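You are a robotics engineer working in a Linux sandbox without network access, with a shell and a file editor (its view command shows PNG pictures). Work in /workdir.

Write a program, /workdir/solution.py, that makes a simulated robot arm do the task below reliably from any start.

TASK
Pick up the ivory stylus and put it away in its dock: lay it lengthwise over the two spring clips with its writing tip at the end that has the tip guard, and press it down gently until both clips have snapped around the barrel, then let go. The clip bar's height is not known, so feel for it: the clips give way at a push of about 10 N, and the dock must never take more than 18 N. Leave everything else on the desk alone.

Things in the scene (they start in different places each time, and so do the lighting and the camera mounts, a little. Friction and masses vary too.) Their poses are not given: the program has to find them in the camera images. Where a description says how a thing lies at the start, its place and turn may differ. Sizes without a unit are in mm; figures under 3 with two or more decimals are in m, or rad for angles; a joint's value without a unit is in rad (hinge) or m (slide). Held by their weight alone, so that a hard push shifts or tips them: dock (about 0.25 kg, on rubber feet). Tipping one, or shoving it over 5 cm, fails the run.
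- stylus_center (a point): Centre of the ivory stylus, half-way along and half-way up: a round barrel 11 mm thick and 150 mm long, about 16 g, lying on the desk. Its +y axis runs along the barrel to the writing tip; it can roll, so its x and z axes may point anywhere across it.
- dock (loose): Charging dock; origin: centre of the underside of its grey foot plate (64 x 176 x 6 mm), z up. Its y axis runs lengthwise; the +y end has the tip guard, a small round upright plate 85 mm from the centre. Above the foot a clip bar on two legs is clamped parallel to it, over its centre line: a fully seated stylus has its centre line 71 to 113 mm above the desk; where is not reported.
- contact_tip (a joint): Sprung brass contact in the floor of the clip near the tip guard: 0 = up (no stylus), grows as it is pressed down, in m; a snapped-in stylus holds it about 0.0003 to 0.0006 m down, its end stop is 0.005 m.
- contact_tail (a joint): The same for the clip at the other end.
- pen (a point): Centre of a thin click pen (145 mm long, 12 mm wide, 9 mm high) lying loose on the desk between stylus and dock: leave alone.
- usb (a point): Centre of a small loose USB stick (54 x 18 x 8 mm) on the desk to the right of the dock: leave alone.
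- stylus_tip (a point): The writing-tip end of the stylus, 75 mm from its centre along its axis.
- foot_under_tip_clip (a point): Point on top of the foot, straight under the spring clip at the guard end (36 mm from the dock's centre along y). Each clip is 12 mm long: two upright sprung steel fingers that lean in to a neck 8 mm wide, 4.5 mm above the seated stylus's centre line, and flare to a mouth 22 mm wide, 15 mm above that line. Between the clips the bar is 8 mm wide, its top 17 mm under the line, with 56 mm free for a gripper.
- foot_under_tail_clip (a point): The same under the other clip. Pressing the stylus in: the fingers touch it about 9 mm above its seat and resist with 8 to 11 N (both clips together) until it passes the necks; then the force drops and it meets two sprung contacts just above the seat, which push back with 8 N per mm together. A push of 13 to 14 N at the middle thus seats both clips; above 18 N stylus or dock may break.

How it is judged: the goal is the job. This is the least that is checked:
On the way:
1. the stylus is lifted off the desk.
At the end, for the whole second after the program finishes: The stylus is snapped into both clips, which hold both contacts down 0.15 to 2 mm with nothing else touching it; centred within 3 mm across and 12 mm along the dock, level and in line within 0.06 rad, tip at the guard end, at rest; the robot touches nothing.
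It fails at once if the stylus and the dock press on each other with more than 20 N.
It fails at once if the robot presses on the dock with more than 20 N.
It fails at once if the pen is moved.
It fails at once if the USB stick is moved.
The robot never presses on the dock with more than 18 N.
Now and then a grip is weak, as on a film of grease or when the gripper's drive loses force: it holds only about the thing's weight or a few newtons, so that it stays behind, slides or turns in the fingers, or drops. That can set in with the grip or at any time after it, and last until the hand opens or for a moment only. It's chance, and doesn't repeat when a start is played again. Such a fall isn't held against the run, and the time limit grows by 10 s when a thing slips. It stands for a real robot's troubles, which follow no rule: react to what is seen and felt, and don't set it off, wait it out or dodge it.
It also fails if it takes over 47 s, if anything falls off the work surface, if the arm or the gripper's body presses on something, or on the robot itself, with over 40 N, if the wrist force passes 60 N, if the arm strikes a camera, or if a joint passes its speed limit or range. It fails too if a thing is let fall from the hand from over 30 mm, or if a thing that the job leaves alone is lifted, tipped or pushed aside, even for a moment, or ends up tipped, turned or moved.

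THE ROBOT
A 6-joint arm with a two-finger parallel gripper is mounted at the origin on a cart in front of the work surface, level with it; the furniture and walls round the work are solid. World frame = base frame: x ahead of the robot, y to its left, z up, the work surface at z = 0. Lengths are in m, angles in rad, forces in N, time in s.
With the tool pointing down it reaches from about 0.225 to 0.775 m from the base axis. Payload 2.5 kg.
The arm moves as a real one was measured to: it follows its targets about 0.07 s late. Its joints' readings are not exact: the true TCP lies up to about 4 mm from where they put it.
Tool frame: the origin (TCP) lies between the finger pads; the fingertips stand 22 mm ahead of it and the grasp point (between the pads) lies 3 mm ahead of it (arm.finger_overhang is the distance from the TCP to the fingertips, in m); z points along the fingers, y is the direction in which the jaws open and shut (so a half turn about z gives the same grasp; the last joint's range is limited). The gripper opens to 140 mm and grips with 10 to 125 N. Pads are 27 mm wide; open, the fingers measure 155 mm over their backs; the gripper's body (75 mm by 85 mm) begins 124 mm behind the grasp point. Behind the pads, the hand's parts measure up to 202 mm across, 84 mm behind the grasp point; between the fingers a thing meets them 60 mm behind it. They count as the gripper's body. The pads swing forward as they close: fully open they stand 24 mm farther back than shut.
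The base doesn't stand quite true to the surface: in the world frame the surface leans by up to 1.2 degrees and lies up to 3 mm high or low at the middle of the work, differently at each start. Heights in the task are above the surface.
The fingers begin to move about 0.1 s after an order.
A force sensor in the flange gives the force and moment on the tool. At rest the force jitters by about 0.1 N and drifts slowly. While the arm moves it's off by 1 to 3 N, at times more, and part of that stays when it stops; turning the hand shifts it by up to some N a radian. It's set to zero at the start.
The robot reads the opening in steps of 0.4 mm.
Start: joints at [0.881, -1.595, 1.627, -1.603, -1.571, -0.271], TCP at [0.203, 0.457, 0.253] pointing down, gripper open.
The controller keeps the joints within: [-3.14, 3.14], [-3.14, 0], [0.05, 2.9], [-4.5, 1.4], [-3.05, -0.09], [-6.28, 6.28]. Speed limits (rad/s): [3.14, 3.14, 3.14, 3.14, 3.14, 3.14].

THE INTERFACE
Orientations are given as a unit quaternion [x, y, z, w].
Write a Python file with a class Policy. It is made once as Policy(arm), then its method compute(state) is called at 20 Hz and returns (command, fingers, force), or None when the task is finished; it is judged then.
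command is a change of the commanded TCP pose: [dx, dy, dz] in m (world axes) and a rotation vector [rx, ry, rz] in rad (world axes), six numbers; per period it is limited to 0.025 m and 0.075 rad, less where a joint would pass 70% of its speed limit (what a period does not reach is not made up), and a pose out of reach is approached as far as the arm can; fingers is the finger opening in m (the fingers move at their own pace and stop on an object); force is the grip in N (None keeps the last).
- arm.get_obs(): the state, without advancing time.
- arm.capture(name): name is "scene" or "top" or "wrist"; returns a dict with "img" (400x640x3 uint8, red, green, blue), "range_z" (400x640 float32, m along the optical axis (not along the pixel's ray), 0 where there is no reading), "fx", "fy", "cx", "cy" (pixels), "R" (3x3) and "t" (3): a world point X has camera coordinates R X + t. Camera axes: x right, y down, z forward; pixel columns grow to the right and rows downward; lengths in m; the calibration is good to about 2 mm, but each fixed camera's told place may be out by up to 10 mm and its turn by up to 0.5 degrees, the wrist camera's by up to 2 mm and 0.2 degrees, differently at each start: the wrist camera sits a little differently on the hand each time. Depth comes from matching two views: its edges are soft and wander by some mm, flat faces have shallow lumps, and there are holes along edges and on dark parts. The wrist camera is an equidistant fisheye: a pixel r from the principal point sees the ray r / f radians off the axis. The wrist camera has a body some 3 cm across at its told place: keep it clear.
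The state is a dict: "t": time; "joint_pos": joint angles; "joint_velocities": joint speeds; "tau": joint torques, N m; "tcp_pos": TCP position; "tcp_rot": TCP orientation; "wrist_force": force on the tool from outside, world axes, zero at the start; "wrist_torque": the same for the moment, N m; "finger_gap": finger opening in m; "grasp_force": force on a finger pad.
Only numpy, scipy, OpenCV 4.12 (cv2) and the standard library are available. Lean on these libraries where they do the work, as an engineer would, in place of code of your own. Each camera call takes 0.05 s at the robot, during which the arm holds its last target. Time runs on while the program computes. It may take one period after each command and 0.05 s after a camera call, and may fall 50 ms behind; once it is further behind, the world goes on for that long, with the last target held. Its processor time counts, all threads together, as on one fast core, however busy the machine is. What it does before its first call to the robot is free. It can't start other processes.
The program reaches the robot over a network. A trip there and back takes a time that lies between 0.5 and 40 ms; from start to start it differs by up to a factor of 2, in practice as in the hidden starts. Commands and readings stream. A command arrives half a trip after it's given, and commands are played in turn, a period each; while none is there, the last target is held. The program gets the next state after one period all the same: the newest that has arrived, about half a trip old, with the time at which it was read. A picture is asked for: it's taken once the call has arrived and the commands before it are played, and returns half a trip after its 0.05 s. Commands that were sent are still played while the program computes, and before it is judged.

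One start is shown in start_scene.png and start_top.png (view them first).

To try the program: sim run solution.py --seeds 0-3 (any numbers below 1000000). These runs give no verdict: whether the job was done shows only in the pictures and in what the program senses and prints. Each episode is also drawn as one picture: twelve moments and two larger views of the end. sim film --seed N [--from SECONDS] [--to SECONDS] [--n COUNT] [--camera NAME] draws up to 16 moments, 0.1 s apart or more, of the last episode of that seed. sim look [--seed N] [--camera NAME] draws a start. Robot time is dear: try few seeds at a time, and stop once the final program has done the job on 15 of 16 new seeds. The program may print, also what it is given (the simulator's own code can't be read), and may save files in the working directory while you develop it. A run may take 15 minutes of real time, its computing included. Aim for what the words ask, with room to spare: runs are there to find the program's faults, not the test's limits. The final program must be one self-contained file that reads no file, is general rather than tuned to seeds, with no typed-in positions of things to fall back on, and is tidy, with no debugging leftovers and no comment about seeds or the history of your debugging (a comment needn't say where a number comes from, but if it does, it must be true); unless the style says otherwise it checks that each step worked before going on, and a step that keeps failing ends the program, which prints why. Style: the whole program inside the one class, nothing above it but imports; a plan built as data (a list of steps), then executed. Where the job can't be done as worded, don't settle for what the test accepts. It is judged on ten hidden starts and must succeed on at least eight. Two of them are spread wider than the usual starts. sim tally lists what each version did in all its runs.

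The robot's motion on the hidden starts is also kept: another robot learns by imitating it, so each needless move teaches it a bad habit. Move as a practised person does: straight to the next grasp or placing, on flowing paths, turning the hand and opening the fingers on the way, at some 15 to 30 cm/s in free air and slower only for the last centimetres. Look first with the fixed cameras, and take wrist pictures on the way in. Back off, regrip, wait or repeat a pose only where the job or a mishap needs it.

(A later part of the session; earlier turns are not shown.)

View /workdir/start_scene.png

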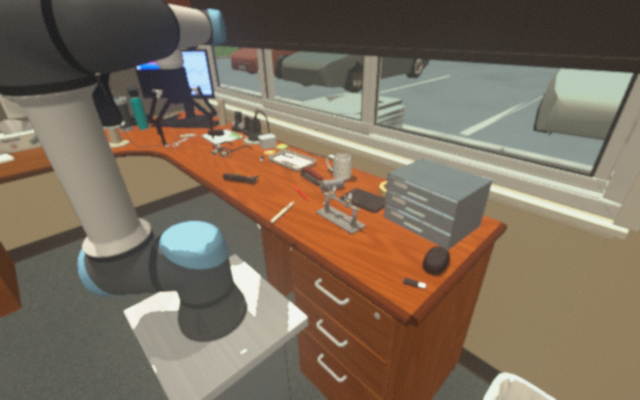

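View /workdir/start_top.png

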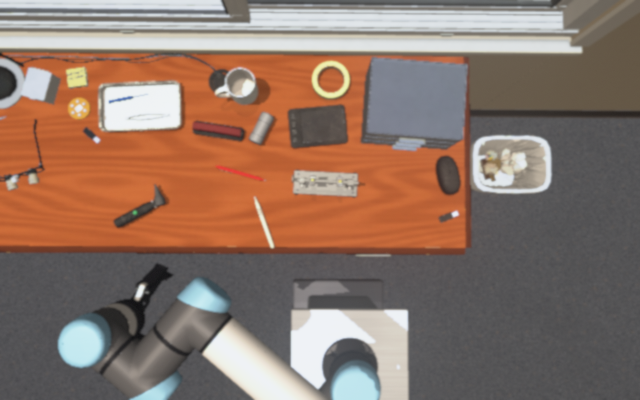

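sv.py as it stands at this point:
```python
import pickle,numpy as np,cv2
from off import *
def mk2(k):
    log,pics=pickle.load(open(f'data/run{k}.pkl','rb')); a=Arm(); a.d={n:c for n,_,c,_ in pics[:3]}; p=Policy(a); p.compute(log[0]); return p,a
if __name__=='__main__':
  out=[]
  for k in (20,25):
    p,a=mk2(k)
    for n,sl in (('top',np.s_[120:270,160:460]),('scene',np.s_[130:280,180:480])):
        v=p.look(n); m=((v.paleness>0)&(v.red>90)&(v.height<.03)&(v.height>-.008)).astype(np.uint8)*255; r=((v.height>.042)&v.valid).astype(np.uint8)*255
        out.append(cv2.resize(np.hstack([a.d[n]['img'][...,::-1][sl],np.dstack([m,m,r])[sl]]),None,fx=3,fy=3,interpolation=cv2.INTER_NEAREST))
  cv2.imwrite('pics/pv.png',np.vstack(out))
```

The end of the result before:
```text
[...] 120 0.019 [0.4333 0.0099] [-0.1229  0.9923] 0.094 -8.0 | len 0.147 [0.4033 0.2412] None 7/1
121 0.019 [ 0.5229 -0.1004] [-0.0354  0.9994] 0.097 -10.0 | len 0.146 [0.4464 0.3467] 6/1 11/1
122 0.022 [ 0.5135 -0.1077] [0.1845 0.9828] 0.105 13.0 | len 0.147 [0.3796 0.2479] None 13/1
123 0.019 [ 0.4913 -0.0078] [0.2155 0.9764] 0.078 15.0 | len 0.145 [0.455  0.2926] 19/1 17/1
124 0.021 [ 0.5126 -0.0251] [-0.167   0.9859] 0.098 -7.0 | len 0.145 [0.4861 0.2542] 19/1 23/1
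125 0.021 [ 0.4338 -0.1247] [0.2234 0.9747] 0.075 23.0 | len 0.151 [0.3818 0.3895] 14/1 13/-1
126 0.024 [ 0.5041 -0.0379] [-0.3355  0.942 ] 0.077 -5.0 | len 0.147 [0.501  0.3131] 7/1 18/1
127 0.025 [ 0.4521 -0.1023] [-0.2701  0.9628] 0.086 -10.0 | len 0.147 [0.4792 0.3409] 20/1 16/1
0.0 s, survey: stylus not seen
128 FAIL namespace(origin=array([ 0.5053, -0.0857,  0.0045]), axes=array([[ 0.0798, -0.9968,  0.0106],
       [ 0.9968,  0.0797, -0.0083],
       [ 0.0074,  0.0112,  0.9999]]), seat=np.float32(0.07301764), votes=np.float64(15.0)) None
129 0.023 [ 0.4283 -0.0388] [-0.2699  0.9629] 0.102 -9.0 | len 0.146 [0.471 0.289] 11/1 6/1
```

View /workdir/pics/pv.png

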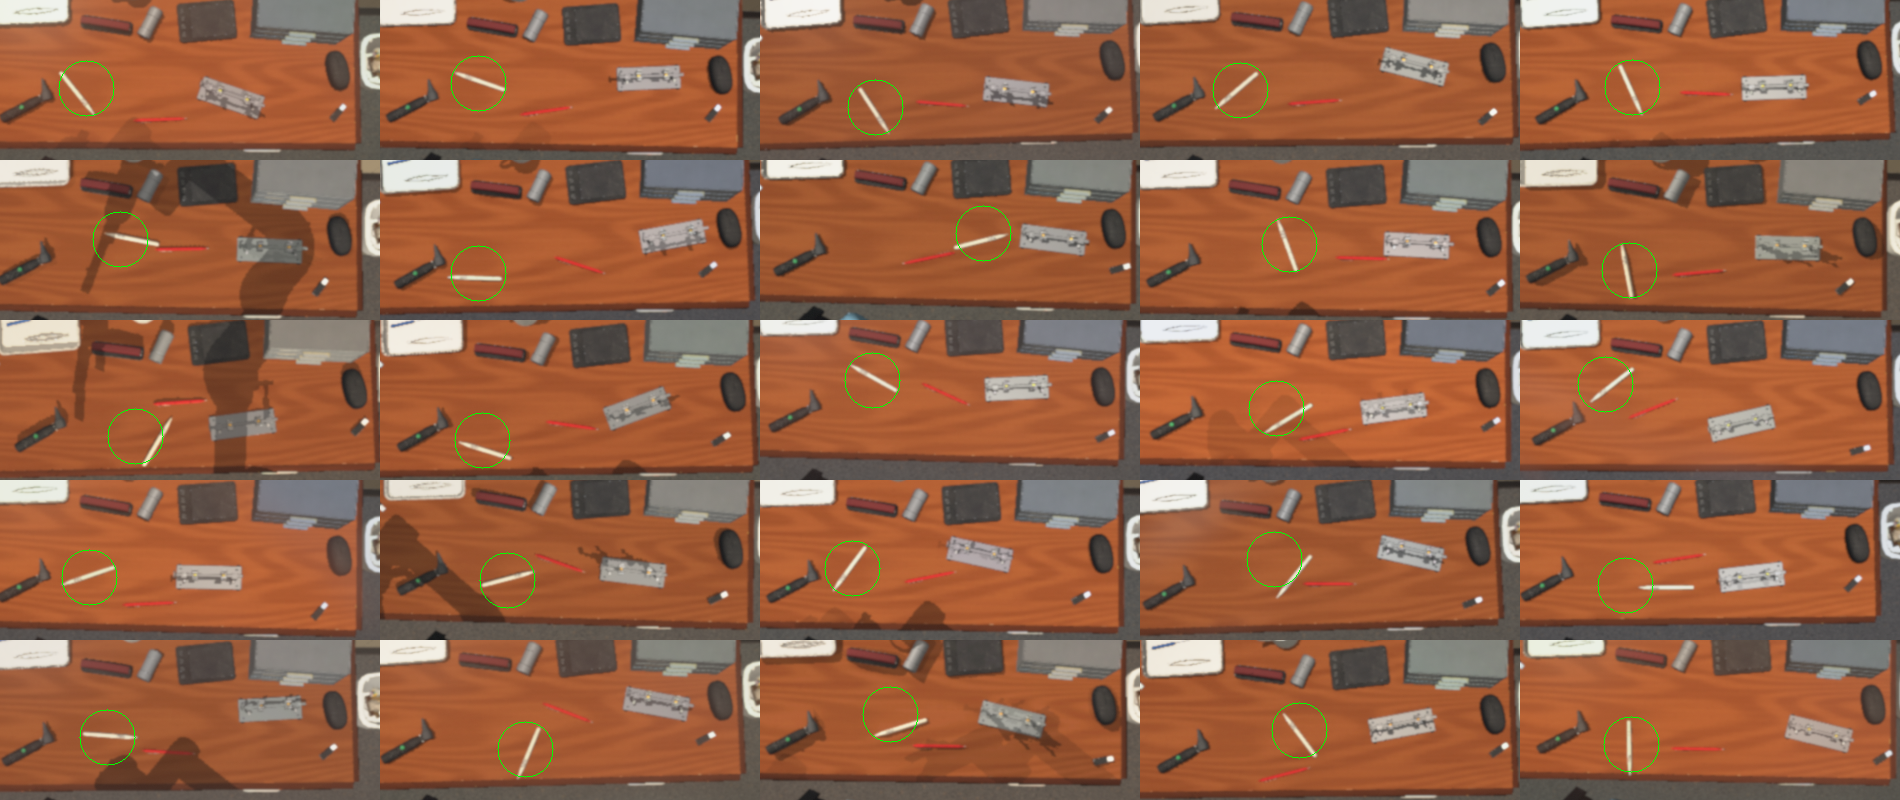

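```bash
cd /workdir; cat > sv3.py <<'E'
from sv import *
out=[]
for k in (103,128,126):
    p,a,_=mk(k); row=[]
    for n,sl in (('top',np.s_[120:270,160:460]),('scene',np.s_[130:280,180:480])):
        v=p.look(n); h=cv2.applyColorMap(np.clip(v.height/.13*255,0,255).astype(np.uint8),cv2.COLORMAP_TURBO); h[~v.valid]=0
        out.append(cv2.resize(np.hstack([a.d[n]['img'][...,::-1][sl],h[sl]]),None,fx=3,fy=3,interpolation=cv2.INTER_NEAREST))
    print(p.find_bar(p.look('top')))
cv2.imwrite('pics/pv.png',np.vstack(out[:4]+out[5:]))
E
python3 sv3.py
```

View /workdir/pics/pv.png

```text
(array([ 0.5166,  0.0265, -0.002 ]), array([ 0.233 , -0.9725,  0.    ], dtype=float32))
(array([ 0.5053, -0.0857,  0.0045]), array([0.0797, 0.9968, 0.    ], dtype=float32))
(array([ 0.5041, -0.0379,  0.0032]), array([ 0.3354, -0.9421,  0.    ], dtype=float32))
```

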